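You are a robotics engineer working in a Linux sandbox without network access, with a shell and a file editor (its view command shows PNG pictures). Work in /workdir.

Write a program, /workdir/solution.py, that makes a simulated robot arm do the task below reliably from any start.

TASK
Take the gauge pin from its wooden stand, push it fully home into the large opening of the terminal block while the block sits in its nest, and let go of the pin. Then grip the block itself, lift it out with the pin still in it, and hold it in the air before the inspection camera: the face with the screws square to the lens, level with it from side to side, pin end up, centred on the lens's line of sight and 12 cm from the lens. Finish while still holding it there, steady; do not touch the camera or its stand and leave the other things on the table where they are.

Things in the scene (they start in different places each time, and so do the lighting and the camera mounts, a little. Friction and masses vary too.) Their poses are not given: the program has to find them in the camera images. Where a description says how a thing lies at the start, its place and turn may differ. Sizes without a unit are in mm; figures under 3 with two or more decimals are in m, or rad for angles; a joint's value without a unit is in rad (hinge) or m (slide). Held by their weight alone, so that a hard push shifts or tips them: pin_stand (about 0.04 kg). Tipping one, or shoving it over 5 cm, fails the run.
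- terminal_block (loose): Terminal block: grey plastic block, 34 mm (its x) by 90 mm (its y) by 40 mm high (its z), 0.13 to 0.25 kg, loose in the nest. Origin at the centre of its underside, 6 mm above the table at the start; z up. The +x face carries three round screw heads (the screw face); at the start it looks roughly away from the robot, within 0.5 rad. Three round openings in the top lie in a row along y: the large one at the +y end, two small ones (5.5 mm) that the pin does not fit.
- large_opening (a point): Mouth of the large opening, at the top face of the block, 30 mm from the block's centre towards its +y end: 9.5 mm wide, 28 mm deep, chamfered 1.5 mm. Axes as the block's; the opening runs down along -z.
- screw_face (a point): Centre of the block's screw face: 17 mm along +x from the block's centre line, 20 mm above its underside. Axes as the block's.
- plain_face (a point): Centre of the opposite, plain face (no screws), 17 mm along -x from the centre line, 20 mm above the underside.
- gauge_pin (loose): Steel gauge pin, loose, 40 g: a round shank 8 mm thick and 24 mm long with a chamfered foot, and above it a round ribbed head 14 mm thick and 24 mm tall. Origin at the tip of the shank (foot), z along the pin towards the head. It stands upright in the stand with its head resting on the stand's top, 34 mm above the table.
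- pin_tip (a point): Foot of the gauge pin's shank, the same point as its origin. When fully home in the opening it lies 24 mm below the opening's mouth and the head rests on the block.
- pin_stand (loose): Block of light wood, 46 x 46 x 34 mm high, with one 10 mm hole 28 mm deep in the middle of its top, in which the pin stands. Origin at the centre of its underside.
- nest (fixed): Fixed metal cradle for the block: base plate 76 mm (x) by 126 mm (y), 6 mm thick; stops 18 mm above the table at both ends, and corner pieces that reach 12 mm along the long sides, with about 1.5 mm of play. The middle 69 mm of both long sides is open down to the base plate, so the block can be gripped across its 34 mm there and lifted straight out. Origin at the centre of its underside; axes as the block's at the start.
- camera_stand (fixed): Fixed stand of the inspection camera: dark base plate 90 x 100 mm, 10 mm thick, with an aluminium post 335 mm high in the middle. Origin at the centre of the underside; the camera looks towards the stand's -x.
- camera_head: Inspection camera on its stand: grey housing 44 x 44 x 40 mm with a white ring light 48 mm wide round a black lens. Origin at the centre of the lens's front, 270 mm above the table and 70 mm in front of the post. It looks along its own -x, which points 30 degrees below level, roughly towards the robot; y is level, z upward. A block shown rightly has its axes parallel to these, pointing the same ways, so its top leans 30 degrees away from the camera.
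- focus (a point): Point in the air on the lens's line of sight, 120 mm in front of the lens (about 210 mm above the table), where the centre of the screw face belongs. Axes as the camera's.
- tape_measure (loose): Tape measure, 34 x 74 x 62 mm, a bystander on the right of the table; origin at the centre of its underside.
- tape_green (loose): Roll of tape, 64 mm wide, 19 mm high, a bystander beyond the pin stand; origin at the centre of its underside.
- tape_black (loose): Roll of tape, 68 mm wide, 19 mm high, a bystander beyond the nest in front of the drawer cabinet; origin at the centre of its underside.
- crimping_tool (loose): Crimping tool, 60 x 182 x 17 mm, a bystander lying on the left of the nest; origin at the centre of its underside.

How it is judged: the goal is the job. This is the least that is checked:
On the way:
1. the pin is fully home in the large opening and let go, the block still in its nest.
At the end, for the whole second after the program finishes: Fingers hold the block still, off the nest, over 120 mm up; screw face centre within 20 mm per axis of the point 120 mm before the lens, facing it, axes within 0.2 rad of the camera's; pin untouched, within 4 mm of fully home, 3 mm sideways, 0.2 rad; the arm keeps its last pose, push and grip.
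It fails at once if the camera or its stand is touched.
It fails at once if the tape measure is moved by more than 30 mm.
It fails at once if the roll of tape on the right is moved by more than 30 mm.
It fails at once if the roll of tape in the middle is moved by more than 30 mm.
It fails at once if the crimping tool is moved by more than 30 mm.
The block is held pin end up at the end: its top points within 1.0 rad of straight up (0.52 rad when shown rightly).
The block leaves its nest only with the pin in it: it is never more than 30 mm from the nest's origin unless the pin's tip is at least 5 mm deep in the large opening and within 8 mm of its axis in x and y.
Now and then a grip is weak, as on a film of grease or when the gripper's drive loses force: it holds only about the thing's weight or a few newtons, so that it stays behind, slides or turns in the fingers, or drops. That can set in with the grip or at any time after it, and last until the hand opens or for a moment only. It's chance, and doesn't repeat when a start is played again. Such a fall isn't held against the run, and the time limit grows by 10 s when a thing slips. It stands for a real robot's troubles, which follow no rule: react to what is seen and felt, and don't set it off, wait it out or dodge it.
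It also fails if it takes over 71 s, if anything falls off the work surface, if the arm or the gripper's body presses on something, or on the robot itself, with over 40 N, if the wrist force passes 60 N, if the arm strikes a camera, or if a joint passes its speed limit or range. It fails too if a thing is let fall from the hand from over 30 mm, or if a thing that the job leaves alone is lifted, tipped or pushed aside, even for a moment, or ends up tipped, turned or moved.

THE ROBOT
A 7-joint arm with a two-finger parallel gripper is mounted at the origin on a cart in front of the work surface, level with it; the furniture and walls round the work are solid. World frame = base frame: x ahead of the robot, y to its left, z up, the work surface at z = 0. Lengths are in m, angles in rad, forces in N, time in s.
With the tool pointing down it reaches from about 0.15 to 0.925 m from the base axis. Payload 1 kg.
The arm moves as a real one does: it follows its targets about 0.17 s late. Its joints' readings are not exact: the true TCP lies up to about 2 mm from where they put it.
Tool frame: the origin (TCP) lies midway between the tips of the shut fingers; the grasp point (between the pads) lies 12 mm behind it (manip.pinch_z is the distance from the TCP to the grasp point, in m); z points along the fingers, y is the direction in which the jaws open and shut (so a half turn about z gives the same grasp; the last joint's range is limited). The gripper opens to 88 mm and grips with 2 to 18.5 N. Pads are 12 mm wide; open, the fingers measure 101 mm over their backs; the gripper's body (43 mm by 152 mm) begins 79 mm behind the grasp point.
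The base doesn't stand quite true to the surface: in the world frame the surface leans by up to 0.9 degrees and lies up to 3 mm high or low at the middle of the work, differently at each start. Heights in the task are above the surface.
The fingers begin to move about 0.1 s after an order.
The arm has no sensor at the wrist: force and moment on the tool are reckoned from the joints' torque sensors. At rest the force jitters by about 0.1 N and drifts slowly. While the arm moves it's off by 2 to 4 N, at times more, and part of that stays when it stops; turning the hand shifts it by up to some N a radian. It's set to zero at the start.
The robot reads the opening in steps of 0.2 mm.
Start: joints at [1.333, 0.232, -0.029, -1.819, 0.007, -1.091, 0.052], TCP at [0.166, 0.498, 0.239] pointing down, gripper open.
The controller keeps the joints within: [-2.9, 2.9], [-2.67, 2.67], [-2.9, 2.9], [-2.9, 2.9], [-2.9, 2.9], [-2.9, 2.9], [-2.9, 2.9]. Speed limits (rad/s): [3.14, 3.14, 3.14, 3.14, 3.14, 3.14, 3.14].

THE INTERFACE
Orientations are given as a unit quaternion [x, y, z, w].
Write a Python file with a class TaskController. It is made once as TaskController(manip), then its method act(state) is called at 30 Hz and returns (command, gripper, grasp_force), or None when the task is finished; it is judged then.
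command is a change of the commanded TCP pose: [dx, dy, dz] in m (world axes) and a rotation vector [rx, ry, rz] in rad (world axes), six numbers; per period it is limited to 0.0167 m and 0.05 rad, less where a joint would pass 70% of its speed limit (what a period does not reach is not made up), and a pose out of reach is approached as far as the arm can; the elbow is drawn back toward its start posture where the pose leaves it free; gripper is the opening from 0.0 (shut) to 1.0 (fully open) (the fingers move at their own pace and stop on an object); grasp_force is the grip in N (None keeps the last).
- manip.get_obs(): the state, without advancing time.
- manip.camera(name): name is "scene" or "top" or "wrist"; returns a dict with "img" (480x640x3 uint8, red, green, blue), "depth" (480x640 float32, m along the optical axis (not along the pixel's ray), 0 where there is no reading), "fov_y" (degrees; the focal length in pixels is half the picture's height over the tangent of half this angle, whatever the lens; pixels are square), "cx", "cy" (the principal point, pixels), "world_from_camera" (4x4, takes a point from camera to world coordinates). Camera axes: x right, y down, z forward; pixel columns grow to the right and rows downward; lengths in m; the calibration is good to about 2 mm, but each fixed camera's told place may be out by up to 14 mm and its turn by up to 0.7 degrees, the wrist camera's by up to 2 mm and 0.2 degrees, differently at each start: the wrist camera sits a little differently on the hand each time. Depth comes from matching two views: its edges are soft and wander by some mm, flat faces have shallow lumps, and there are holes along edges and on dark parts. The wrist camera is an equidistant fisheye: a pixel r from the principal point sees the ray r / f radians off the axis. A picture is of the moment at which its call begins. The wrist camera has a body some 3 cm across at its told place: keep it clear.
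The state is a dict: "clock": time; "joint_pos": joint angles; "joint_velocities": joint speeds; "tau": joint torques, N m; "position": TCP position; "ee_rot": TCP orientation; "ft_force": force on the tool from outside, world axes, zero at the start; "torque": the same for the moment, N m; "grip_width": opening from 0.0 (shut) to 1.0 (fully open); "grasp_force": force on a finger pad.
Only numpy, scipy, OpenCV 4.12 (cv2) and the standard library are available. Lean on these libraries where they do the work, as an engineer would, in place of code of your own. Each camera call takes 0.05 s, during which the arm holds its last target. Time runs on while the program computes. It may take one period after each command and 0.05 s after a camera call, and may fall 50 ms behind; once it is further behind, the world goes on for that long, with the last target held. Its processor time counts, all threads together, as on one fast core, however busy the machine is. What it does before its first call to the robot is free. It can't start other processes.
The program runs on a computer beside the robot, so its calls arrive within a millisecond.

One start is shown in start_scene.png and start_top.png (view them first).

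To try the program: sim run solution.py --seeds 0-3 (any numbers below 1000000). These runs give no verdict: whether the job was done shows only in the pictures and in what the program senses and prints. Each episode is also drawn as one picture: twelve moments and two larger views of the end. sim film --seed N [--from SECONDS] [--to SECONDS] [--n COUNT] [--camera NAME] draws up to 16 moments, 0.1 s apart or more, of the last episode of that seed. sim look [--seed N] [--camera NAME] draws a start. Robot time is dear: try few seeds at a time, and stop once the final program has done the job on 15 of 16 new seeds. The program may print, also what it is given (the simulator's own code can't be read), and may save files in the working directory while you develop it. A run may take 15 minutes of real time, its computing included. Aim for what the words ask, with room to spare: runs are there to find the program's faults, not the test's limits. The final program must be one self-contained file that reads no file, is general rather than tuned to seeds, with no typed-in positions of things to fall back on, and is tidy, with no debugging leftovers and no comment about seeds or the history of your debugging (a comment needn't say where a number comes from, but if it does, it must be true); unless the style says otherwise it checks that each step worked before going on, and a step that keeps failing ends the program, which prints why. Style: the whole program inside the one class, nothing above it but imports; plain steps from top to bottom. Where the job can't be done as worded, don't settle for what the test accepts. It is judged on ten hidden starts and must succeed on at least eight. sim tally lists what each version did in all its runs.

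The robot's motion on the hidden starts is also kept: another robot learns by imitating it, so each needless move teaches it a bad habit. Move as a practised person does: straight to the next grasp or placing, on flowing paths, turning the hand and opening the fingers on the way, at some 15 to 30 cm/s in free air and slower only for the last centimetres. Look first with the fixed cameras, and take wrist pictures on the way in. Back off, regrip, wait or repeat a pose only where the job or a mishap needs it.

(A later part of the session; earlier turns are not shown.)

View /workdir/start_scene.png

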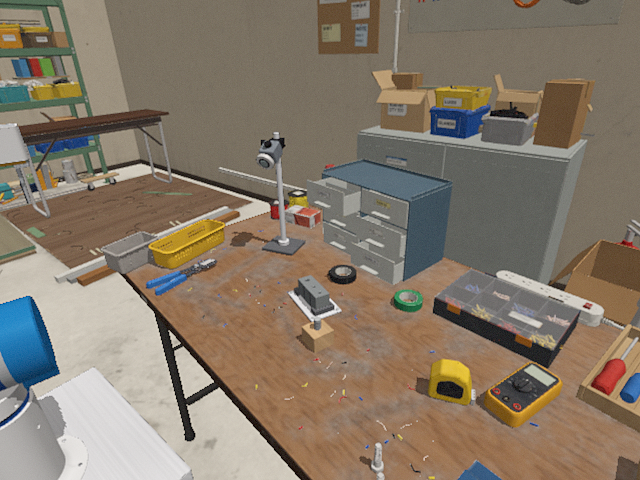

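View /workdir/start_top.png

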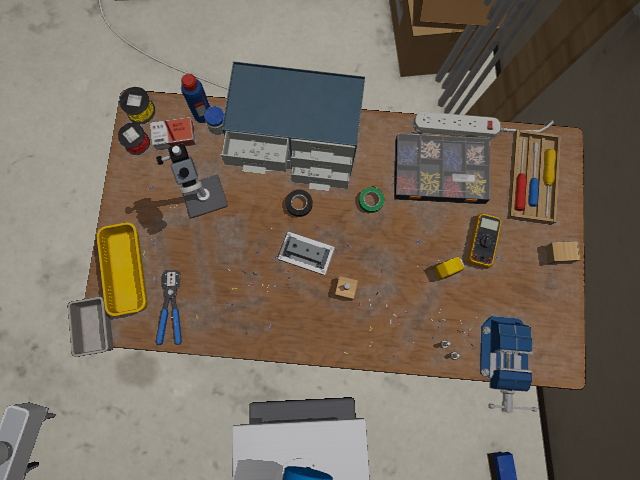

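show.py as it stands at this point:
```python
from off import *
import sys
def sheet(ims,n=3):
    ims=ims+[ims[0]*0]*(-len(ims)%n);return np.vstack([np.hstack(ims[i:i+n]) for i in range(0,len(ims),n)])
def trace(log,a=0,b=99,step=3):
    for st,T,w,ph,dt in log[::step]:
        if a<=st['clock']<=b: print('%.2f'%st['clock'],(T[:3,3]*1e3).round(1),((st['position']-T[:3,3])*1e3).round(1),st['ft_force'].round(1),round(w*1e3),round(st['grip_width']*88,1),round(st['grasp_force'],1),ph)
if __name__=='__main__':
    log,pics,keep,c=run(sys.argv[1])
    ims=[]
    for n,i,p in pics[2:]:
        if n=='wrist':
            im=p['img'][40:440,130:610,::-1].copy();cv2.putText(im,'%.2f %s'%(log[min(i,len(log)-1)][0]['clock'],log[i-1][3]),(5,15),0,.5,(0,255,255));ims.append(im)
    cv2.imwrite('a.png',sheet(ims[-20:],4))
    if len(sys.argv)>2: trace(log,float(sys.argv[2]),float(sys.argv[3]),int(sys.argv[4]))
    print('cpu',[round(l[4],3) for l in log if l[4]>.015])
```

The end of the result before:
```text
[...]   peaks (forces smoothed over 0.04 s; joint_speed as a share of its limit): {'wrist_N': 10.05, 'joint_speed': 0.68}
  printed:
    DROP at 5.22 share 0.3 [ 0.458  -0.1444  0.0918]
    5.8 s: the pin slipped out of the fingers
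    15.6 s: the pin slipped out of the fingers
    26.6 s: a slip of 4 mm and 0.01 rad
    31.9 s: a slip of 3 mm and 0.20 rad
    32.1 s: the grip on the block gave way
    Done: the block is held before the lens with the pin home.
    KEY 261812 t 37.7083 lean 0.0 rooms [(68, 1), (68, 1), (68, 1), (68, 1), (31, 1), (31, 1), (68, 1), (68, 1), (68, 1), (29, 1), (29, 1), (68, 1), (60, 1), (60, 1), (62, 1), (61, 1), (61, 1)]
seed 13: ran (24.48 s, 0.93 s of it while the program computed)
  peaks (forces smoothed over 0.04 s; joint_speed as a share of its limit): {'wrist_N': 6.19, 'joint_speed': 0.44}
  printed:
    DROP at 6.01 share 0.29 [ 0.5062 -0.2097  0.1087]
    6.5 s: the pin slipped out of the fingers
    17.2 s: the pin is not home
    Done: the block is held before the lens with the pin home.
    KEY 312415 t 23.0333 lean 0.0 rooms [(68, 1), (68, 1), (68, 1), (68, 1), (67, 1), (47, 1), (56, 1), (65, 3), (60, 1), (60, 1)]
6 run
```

```bash
cd /workdir; echo seed12; python3 show.py 261812 12.6 15.8 3 | cut -c1-150; python3 show.py 261812 30.6 35 2| cut -c1-150; cp a.png b.png; echo seed9; python3 show.py 293591 14.6 15.6 2| cut -c1-150; echo seed13;  python3 show.py 312415 15.8 17.6 2| cut -c1-150; python3 show.py 282412
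```

View /workdir/a.png

View /workdir/b.png

```text
seed12
12.69 [485.5 -94.8  52.2] [ -0.4   0.4 -32.3] [-1.3  2.  -0.6] 0 4.7 0.0 insert_pin/hover/follow
12.79 [485.4 -94.6  72.5] [ -0.1   0.3 -37.2] [-1.   1.7 -0.4] 0 0.5 0.0 insert_pin/hover/follow
12.89 [485.3 -94.1  89.1] [  0.1  -0.1 -34.2] [-1.1  1.9  0.5] 0 0.5 0.0 insert_pin/hover/follow
12.99 [484.4 -91.1 101.7] [  2.3  -3.  -28.4] [-0.8  2.1  0.3] 0 0.5 0.0 insert_pin/hover/follow
13.09 [483.  -86.5 110.4] [  3.5  -6.6 -21.3] [-1.5  1.6  0.5] 0 0.5 0.0 insert_pin/hover/follow
13.19 [481.3 -81.  116.5] [  3.9  -9.1 -14.6] [-0.4  1.5  0.4] 0 0.5 0.0 insert_pin/hover/follow
13.29 [479.5 -75.  120.9] [  4.1 -10.5  -9.7] [-1.6  1.8  0.2] 0 0.5 0.0 insert_pin/hover/follow
13.39 [477.7 -68.8 124.1] [  4.1 -11.2  -6.5] [-0.7  1.1  0. ] 0 0.5 0.0 insert_pin/hover/follow
13.49 [475.8 -62.5 126.3] [  4.1 -11.4  -4.2] [-1.3  0.4  0.4] 0 0.5 0.0 insert_pin/hover/follow
13.59 [474.  -56.3 127.9] [  4.1 -11.4  -2.6] [-0.4  0.2  0.9] 0 0.5 0.0 insert_pin/hover/follow
13.69 [472.1 -50.  129. ] [  4.1 -11.3  -1.4] [-1.5  0.6  0.2] 0 0.5 0.0 insert_pin/hover/follow
13.79 [470.2 -43.6 129.6] [  4.  -11.2  -0.4] [-1.   0.9  0.5] 0 0.5 0.0 insert_pin/hover/follow
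13.89 [468.3 -37.2 129.9] [  4.  -11.1   0.3] [-1.2  0.5  0.8] 0 0.5 0.0 insert_pin/hover/follow
13.99 [466.3 -30.5 130. ] [  4.1 -11.    1. ] [-1.   0.3  0.5] 0 0.5 0.0 insert_pin/hover/follow
14.09 [464.3 -23.5 129.9] [  4.  -11.    1.4] [-0.7  0.7  0.5] 0 0.5 0.0 insert_pin/hover/follow
14.19 [462.1 -16.1 129.9] [  4.2 -11.3   1.6] [-1.4  0.2  0.3] 0 0.5 0.0 insert_pin/hover/follow
14.29 [459.6  -7.8 129.8] [  4.3 -12.2   1.7] [-0.9  1.1  0.6] 0 0.5 0.0 insert_pin/hover/follow
14.39 [456.7   1.9 129.6] [  4.7 -14.7   1.8] [-0.4  0.3  0.6] 0 0.5 0.0 insert_pin/hover/follow
14.49 [453.4  13.3 129.2] [  5.7 -18.8   1.9] [-1.5 -0.3  0.9] 0 0.5 0.0 insert_pin/hover/follow
14.59 [450.9  21.6 128.6] [  5.5 -18.9   2.1] [-0.9  0.9 -0.1] 0 0.5 0.0 insert_pin/hover/follow
14.69 [449.6  26.  127.6] [  3.8 -15.    3. ] [-0.7  0.7 -0.3] 0 0.5 0.0 insert_pin/hover/follow
14.79 [449.6  26.  123.4] [ 2.1 -7.9  6.8] [-0.2  0.2 -0.2] 0 0.5 0.0 insert_pin/hover/follow
14.89 [449.6  26.  120. ] [ 1.8 -4.3  9. ] [-0.9  0.4  0.3] 0 0.5 0.0 insert_pin/hover/follow
14.99 [449.6  26.  120. ] [ 1.8 -3.1  5.7] [-0.8  0.3  0.4] 0 0.5 0.0 insert_pin/hover/settle/wait
15.09 [449.6  26.  120. ] [ 1.6 -3.1  2.9] [-0.8 -0.1  0.3] 0 0.5 0.0 insert_pin/hover/settle/wait
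15.19 [449.6  26.  120. ] [ 1.2 -3.2  1.3] [-1.3  0.3 -0.4] 0 0.5 0.0 insert_pin/hover/settle
15.29 [449.6  26.  120. ] [ 0.5 -2.9  0.5] [-1.4 -0.  -0.3] 0 0.5 0.0 insert_pin/hover/settle
15.39 [449.6  26.  120. ] [ 0.2 -2.7  0.1] [-1.1  0.1 -0.3] 0 0.5 0.0 insert_pin/hover/settle
15.49 [449.6  26.  120. ] [ 0.6 -2.7  0.2] [-0.9  0.4 -0.2] 0 0.5 0.0 insert_pin/hover/settle
15.59 [449.6  26.  120. ] [ 0.8 -2.8  0.2] [-1.2  0.6 -0.2] 0 0.5 0.0 insert_pin/hover/settle
15.74 [450.5  23.2 120.2] [ 0.1 -0.1  0. ] [-1.4  0.6 -0.2] 58 0.5 0.0 find_pin/open_hand
cpu [0.276, 0.017, 0.018, 0.021, 0.036, 0.023, 0.355, 0.5, 0.03, 0.028, 0.363, 0.486, 0.018, 0.028, 0.022, 0.022, 0.03, 0.026, 0.017, 0.021, 0.021, 0.
30.61 [442.1   6.7  20.8] [ 0.2 -0.1  0.2] [-2.   0.3  0.2] 0 56.0 0.0 take_block/grasp
30.68 [442.1   6.7  20.8] [ 0.3 -0.1 -0.1] [-2.   0.5  0.3] 0 46.4 0.0 take_block/grasp
30.74 [442.1   6.7  20.8] [ 0.2 -0.  -0.3] [-0.9  0.6  0.2] 0 34.8 1.4 take_block/grasp
30.81 [442.1   6.7  20.8] [ 0.2 -0.  -0.3] [-4.2  1.2  9.1] 0 33.9 18.5 take_block/grasp
30.88 [442.1   6.7  23.2] [ 0.4 -0.1 -2.7] [-3.5  0.9  7. ] 0 33.9 18.5 show_block/follow
30.94 [442.1   6.7  28.6] [ 0.5 -0.1 -8.1] [-2.6  0.8  2.4] 0 33.9 18.5 show_block/follow
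31.01 [442.    6.7  37.1] [  0.   -0.  -16.2] [-1.9  0.9 -3.1] 0 33.9 18.5 show_block/follow
31.07 [441.9   6.7  46.4] [ -1.   -0.1 -22.7] [-0.3  0.2 -3.7] 0 33.9 18.5 show_block/follow
31.14 [441.8   6.7  54. ] [ -1.3  -0.1 -24.5] [-0.5 -0.6 -3.6] 0 33.9 18.5 show_block/follow
31.21 [442.    7.4  59.9] [ -1.8  -0.4 -22.3] [-1.4 -0.2 -2.7] 0 33.9 18.5 show_block/follow
31.27 [443.7  11.7  66.3] [ -3.   -4.6 -20.4] [-0.9  0.4 -2.2] 0 33.9 18.5 show_block/follow
31.39 [446.5  19.3  73.8] [ -4.2 -11.1 -16.1] [-1.6 -0.3 -2.8] 0 33.9 18.5 show_block/follow
31.46 [450.5  29.7  82.4] [ -7.6 -19.6 -20. ] [-1.7  0.1 -2.6] 0 33.9 18.5 show_block/follow
31.52 [455.6  43.   92.1] [-11.1 -28.5 -24.2] [-2.4 -0.7 -3.3] 0 33.9 18.5 show_block/follow
31.59 [461.3  57.7 102.1] [-13.4 -36.  -26.9] [-1.7 -0.8 -3.2] 0 33.9 18.5 show_block/follow
31.66 [467.   72.7 111.7] [-14.9 -41.  -27.8] [-1.7 -0.5 -3.1] 0 33.9 18.5 show_block/follow
31.73 [472.8  87.7 121.1] [-15.1 -43.4 -27.7] [-1.8 -1.5 -2.9] 0 33.9 18.5 show_block/follow
31.79 [478.6 102.9 130.3] [-14.1 -44.3 -26.6] [-1.3 -1.2 -2.7] 0 33.9 18.5 show_block/follow
31.86 [484.  116.9 138.5] [-13.6 -43.2 -25.2] [-1.5 -0.7 -2.7] 0 33.9 18.5 show_block/brake
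31.98 [487.4 125.8 143.7] [ -9.  -26.2 -15.6] [-2.   0.5 -1.8] 0 33.9 18.5 show_block/brake
32.04 [488.9 129.6 146. ] [ -6.9 -19.9 -11.7] [-0.8  0.2 -2. ] 0 33.9 18.5 show_block/brake
32.11 [488.1 127.5 145.8] [-2.9 -8.8 -6.3] [-0.6  0.2 -2.9] 0 33.9 18.5 put_block_back/follow
32.17 [486.1 122.4 145.3] [ 1.1  2.9 -2.1] [-1.3  0.8 -2.8] 0 33.9 18.5 put_block_back/follow
32.24 [483.1 114.5 144.4] [ 4.9 13.3  0.6] [-1.2  0.2 -2.7] 0 33.9 18.5 put_block_back/follow
32.31 [478.9 103.7 143. ] [ 8.1 22.1  2.1] [-1.   0.6 -3. ] 0 33.9 18.5 put_block_back/follow
32.38 [473.7  90.  140.9] [11.2 30.5  3.6] [-0.2  0.3 -3. ] 0 33.9 18.5 put_block_back/follow
32.44 [467.7  74.4 138. ] [13.7 37.2  5.3] [-1.5  1.2 -2.9] 0 33.9 18.5 put_block_back/follow
32.51 [462.2  60.1 134.5] [14.2 39.5  6.9] [-0.3  0.8 -3.8] 0 33.9 18.5 put_block_back/follow
32.62 [457.   46.7 130.4] [10.2 28.7  7.1] [-1.2  0.3 -2.2] 0 33.9 18.5 put_block_back/follow
32.69 [452.   33.5 125. ] [11.9 31.7 10.5] [-0.1  0.4 -1.4] 0 33.9 18.5 put_block_back/follow
32.76 [447.1  20.7 117.5] [12.6 34.3 15.2] [-2.   0.3 -2.1] 0 33.9 18.5 put_block_back/follow
32.83 [443.4  10.9 108.3] [12.2 32.6 20.3] [-1.2  0.7 -2.7] 0 33.9 18.5 put_block_back/follow
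32.89 [441.3   5.3  97.6] [10.3 26.2 25.3] [-1.6  1.  -2.7] 0 33.9 18.5 put_block_back/follow
32.96 [440.9   4.   86.3] [ 7.  16.5 29.1] [-1.5  0.4 -1.8] 0 33.9 18.5 put_block_back/follow
33.08 [440.9   3.9  74.9] [ 1.9  4.2 25. ] [-1.1 -1.  -2.3] 0 33.9 18.5 put_block_back/follow
33.14 [440.9   3.9  65.1] [ 0.6  1.2 27.2] [-1.7 -0.3 -1.8] 0 33.9 18.5 put_block_back/follow
33.21 [441.    3.8  57. ] [ 1.8 -0.2 27. ] [-1.4 -0.8 -2. ] 0 33.9 18.5 put_block_back/follow
33.33 [441.    3.7  50.5] [ 1.3 -0.1 17. ] [-1.5  0.4 -3.2] 0 33.9 18.5 put_block_back/press_down/descend/follow
33.39 [441.    3.6  45.7] [ 0.4  0.1 15. ] [-1.3  0.6 -2. ] 0 33.9 18.5 put_block_back/press_down/descend/follow
33.46 [441.    3.5  42.6] [ 0.4  0.2 12.6] [-1.7  0.1 -1.4] 0 33.9 18.5 put_block_back/press_down/descend/follow
33.52 [441.    3.4  40. ] [ 0.6 -0.2 10.2] [-1.6  0.2 -2.2] 0 33.9 18.5 put_block_back/press_down/descend/follow
33.59 [441.    3.4  37.3] [ 0.5 -0.6  8.6] [-1.   0.5 -3. ] 0 33.9 18.5 put_block_back/press_down/descend/follow
33.66 [441.    3.4  34.6] [ 0.4 -0.7  7.9] [-1.1  0.3 -2.8] 0 33.9 18.5 put_block_back/press_down/descend/follow
33.73 [441.    3.4  32. ] [ 0.5 -0.5  7.6] [-1.1  0.6 -2.5] 0 33.9 18.5 put_block_back/press_down/descend/follow
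33.79 [441.    3.3  29.3] [ 0.5 -0.2  7.5] [-0.3  0.2 -2.3] 0 33.9 18.5 put_block_back/press_down/descend/follow
33.86 [441.    3.3  26.7] [0.5 0.2 7.4] [-0.4  0.  -2. ] 0 33.9 18.5 put_block_back/press_down/descend/follow
33.92 [441.    3.3  24.5] [0.2 0.4 6.9] [-0.9 -0.2 -1.5] 0 33.9 18.5 put_block_back/press_down/descend/follow
33.99 [441.    3.3  23.9] [0.1 0.4 4.7] [-0.7 -0.6 -1. ] 0 33.9 18.5 put_block_back/press_down
34.06 [441.    3.3  23.3] [0.  0.4 3. ] [-0.8 -0.7 -1.3] 0 33.9 18.5 put_block_back/press_down
34.12 [441.    3.3  23.3] [0.1 0.5 1.6] [-0.8  0.9  3.2] 58 33.9 18.5 find_block/open_hand
34.19 [441.    3.3  23.3] [0.3 0.3 1.5] [-3.   1.8 13. ] 58 33.9 18.5 find_block/open_hand
34.26 [441.    3.3  23.3] [1.1 0.6 0.7] [-1.5  0.3  0.9] 58 40.1 0.0 find_block/open_hand
34.38 [441.8   4.8  23.2] [ 0.1 -0.9  0.2] [-1.5  0.2  0.8] 58 55.6 0.0 take_block/grasp/descend/follow
34.44 [442.3   5.7  23. ] [-0.4 -1.7 -0.2] [-1.4 -0.   0.9] 58 57.3 0.0 take_block/grasp/descend/follow
34.51 [442.8   6.7  22.6] [-0.8 -1.2 -1.3] [-1.  -0.5  0.8] 58 57.9 0.0 take_block/grasp/descend/follow
34.58 [443.3   7.5  21.3] [-1.6 -0.8 -0.8] [-0.7 -0.1 -0.4] 58 58.0 0.0 take_block/grasp/descend/follow
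34.64 [443.3   7.5  21.3] [-1.7 -0.5 -1. ] [-0.7  0.2 -0.1] 58 58.0 0.0 take_block/grasp/wait
34.71 [443.3   7.5  21.3] [-1.5 -0.8 -0.9] [-0.4 -0.   0.5] 0 58.0 0.0 take_block/grasp
34.77 [443.3   7.5  21.3] [-0.9 -1.1 -1. ] [ 0.1 -0.2  0.3] 0 58.0 0.0 take_block/grasp
34.84 [443.3   7.5  21.3] [-0.4 -1.1 -1. ] [-0.5 -0.1  0.7] 0 56.0 0.0 take_block/grasp
34.91 [443.3   7.5  21.3] [-0.1 -0.7 -1. ] [-0.7 -0.2  0.7] 0 46.4 0.0 take_block/grasp
34.98 [443.3   7.5  21.3] [-0.1 -0.2 -0.9] [-2.9  0.3  0.8] 0 34.8 1.3 take_block/grasp
cpu [0.276, 0.017, 0.018, 0.021, 0.036, 0.023, 0.355, 0.5, 0.03, 0.028, 0.363, 0.486, 0.018, 0.028, 0.022, 0.022, 0.03, 0.026, 0.017, 0.021, 0.021, 0.
seed9
14.61 [473.5 -39.  107.1] [ 0.9 -0.1 11.7] [ 0.7 -0.3 -1.5] 0 13.0 18.4 insert_pin/press_down/follow
14.72 [473.4 -38.8 100.4] [ 0.7 -0.1 12.9] [-0.1  0.1 -0.7] 0 13.0 18.4 insert_pin/press_down/follow
14.79 [473.3 -38.7  95.1] [ 0.7 -0.1 14.1] [-0.7  0.5 -0.9] 0 13.0 18.4 insert_pin/press_down/follow
14.86 [473.2 -38.6  91.6] [ 0.5  0.1 12.4] [-0.8  0.5 -0.6] 0 13.0 18.4 insert_pin/press_down/follow
14.93 [473.2 -38.6  88.9] [0.3 0.3 9.6] [ 0.2  0.4 -0.9] 0 13.0 18.4 insert_pin/press_down/descend/follow
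14.99 [473.1 -38.6  86.3] [0.1 0.5 7.6] [-0.2  0.1 -0.6] 0 13.0 18.4 insert_pin/press_down/descend/follow
15.06 [473.1 -38.6  83.6] [-0.1  0.6  6.7] [-0.5  0.8 -0.7] 0 13.0 18.4 insert_pin/press_down/descend/follow
15.12 [473.1 -38.6  80.9] [-0.1  0.6  6.4] [-0.   0.9 -0.7] 0 13.0 18.4 insert_pin/press_down/descend/follow
15.19 [473.  -38.6  78.3] [-0.1  0.7  6.5] [0.2 0.  1.3] 0 13.0 18.4 insert_pin/press_down/descend/follow
15.26 [472.8 -37.6  85.1] [ 0.3 -0.4 -2.8] [ 0.3 -0.6 -1.1] 0 13.0 18.4 insert_pin/follow
15.32 [472.9 -37.6  88.9] [ 0.1 -0.5 -8.4] [-0.1  0.1 -1.9] 0 13.0 18.4 insert_pin/follow
15.44 [473.  -37.7  95.9] [ -0.1   0.1 -13.1] [-0.2  0.8 -1.7] 0 13.0 18.4 insert_pin/follow
15.51 [473.2 -37.8 104.4] [ -0.1   0.5 -18.7] [-0.  -0.3 -1.8] 0 13.0 18.4 insert_pin/follow
15.57 [473.4 -37.9 111.3] [ -0.4   0.9 -20.8] [ 0.7  0.2 -2.3] 0 13.0 18.4 insert_pin/follow
cpu [0.253, 0.022, 0.024, 0.017, 0.022, 0.016, 0.019, 0.021, 0.358, 0.529, 0.024, 0.021, 0.021, 0.016, 0.016, 0.027, 0.021]
seed13
15.85 [501.5 136.1  86.1] [0.9 0.7 9.7] [ 1.3  2.1 -0.2] 0 12.0 18.5 insert_pin/press_down/descend/follow
15.92 [501.5 136.1  83.5] [0.6 0.6 8.8] [0.4 2.2 0. ] 0 12.0 18.5 insert_pin/press_down/descend/follow
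15.98 [501.5 136.2  80.8] [0.5 0.5 8.5] [ 0.1  1.9 -0.4] 0 12.0 18.5 insert_pin/press_down/descend/follow
16.05 [501.4 136.2  78.2] [0.5 0.5 8.4] [ 1.   1.1 -0.7] 0 12.0 18.5 insert_pin/press_down/descend/follow
16.12 [501.4 136.2  75.5] [0.5 0.5 8.5] [ 0.6  0.8 -0.3] 0 12.0 18.5 insert_pin/press_down/descend/follow
16.18 [501.4 136.2  72.8] [0.5 0.2 8.6] [ 0.7  0.7 -0.1] 0 12.0 18.5 insert_pin/press_down/descend/follow
16.25 [501.3 136.2  70.2] [0.4 0.1 8.5] [ 0.1  0.9 -0.7] 0 12.0 18.5 insert_pin/press_down/descend/follow
16.32 [501.3 136.3  67.5] [0.4 0.2 8.4] [ 0.4  0.8 -0.6] 0 12.0 18.5 insert_pin/press_down/descend/follow
16.38 [501.3 136.3  64.9] [0.4 0.2 8.4] [0.4 0.9 0. ] 0 12.0 18.5 insert_pin/press_down/descend/follow
16.45 [501.2 136.3  62.6] [0.4 0.2 8. ] [0.6 1.4 0. ] 0 12.0 18.5 insert_pin/press_down/descend/follow
16.52 [501.2 136.3  62.2] [0.3 0.2 5.7] [ 0.9  1.3 -0.7] 0 12.0 18.5 insert_pin/press_down
16.58 [501.2 136.3  61.6] [0.2 0.3 3.9] [ 1.2  0.9 -0.1] 0 12.0 18.5 insert_pin/press_down
16.65 [501.2 136.3  61. ] [0.1 0.3 3. ] [1.7 1.4 0. ] 0 12.0 18.5 insert_pin/press_down
16.72 [501.2 136.3  60.4] [0.1 0.2 2.6] [ 1.8  1.3 -0. ] 0 12.0 18.5 insert_pin/press_down
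16.78 [501.2 136.3  59.8] [-0.   0.2  2.5] [1.8 1.5 0. ] 0 12.0 18.5 insert_pin/press_down
16.85 [501.2 136.3  59.2] [-0.1  0.1  2.4] [ 1.6  1.6 -0.1] 0 12.0 18.5 insert_pin/press_down
16.92 [501.2 136.3  58.9] [-0.2  0.   2.1] [ 2.   1.6 -0.1] 58 12.0 18.5 release_pin/open_hand
16.98 [501.2 136.3  58.9] [-0.1 -0.3  1.9] [2.  1.4 2.3] 58 12.0 18.5 release_pin/open_hand
17.05 [501.2 136.3  58.9] [ 0.  -0.2  1.5] [2.  1.7 0.1] 58 14.1 0.0 release_pin/open_hand
17.12 [501.2 136.3  58.9] [-0.2  0.4  0.8] [ 2.   1.7 -0.3] 58 23.5 0.0 release_pin/open_hand
17.18 [501.2 136.3  58.9] [-0.2  0.6  0.5] [ 1.8  2.  -0.1] 58 35.3 0.0 release_pin/open_hand
17.25 [501.2 136.3  59.7] [-0.1  0.6 -0.3] [ 1.7  2.  -0.1] 58 47.4 0.0 find_pin/stand_back/follow
17.42 [501.2 136.3  63.5] [ 0.1  0.5 -4. ] [ 1.6  2.1 -0. ] 58 57.7 0.0 find_pin/stand_back/follow
17.48 [500.9 136.2  70.5] [  0.4   0.6 -10.8] [1.6 2.3 0.1] 58 57.9 0.0 find_pin/stand_back/follow
17.55 [499.9 135.9  80.6] [  1.2   0.7 -19.4] [ 1.4  1.8 -0.3] 58 58.0 0.0 find_pin/stand_back/follow
cpu [0.256, 0.02, 0.017, 0.017, 0.025, 0.018, 0.342, 0.57, 0.015, 0.035, 0.029, 0.04, 0.024, 0.028, 0.031, 0.016]
cpu [0.262, 0.026, 0.019, 0.021, 0.03, 0.03, 0.023, 0.022, 0.358, 0.354, 0.387, 0.345]
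```

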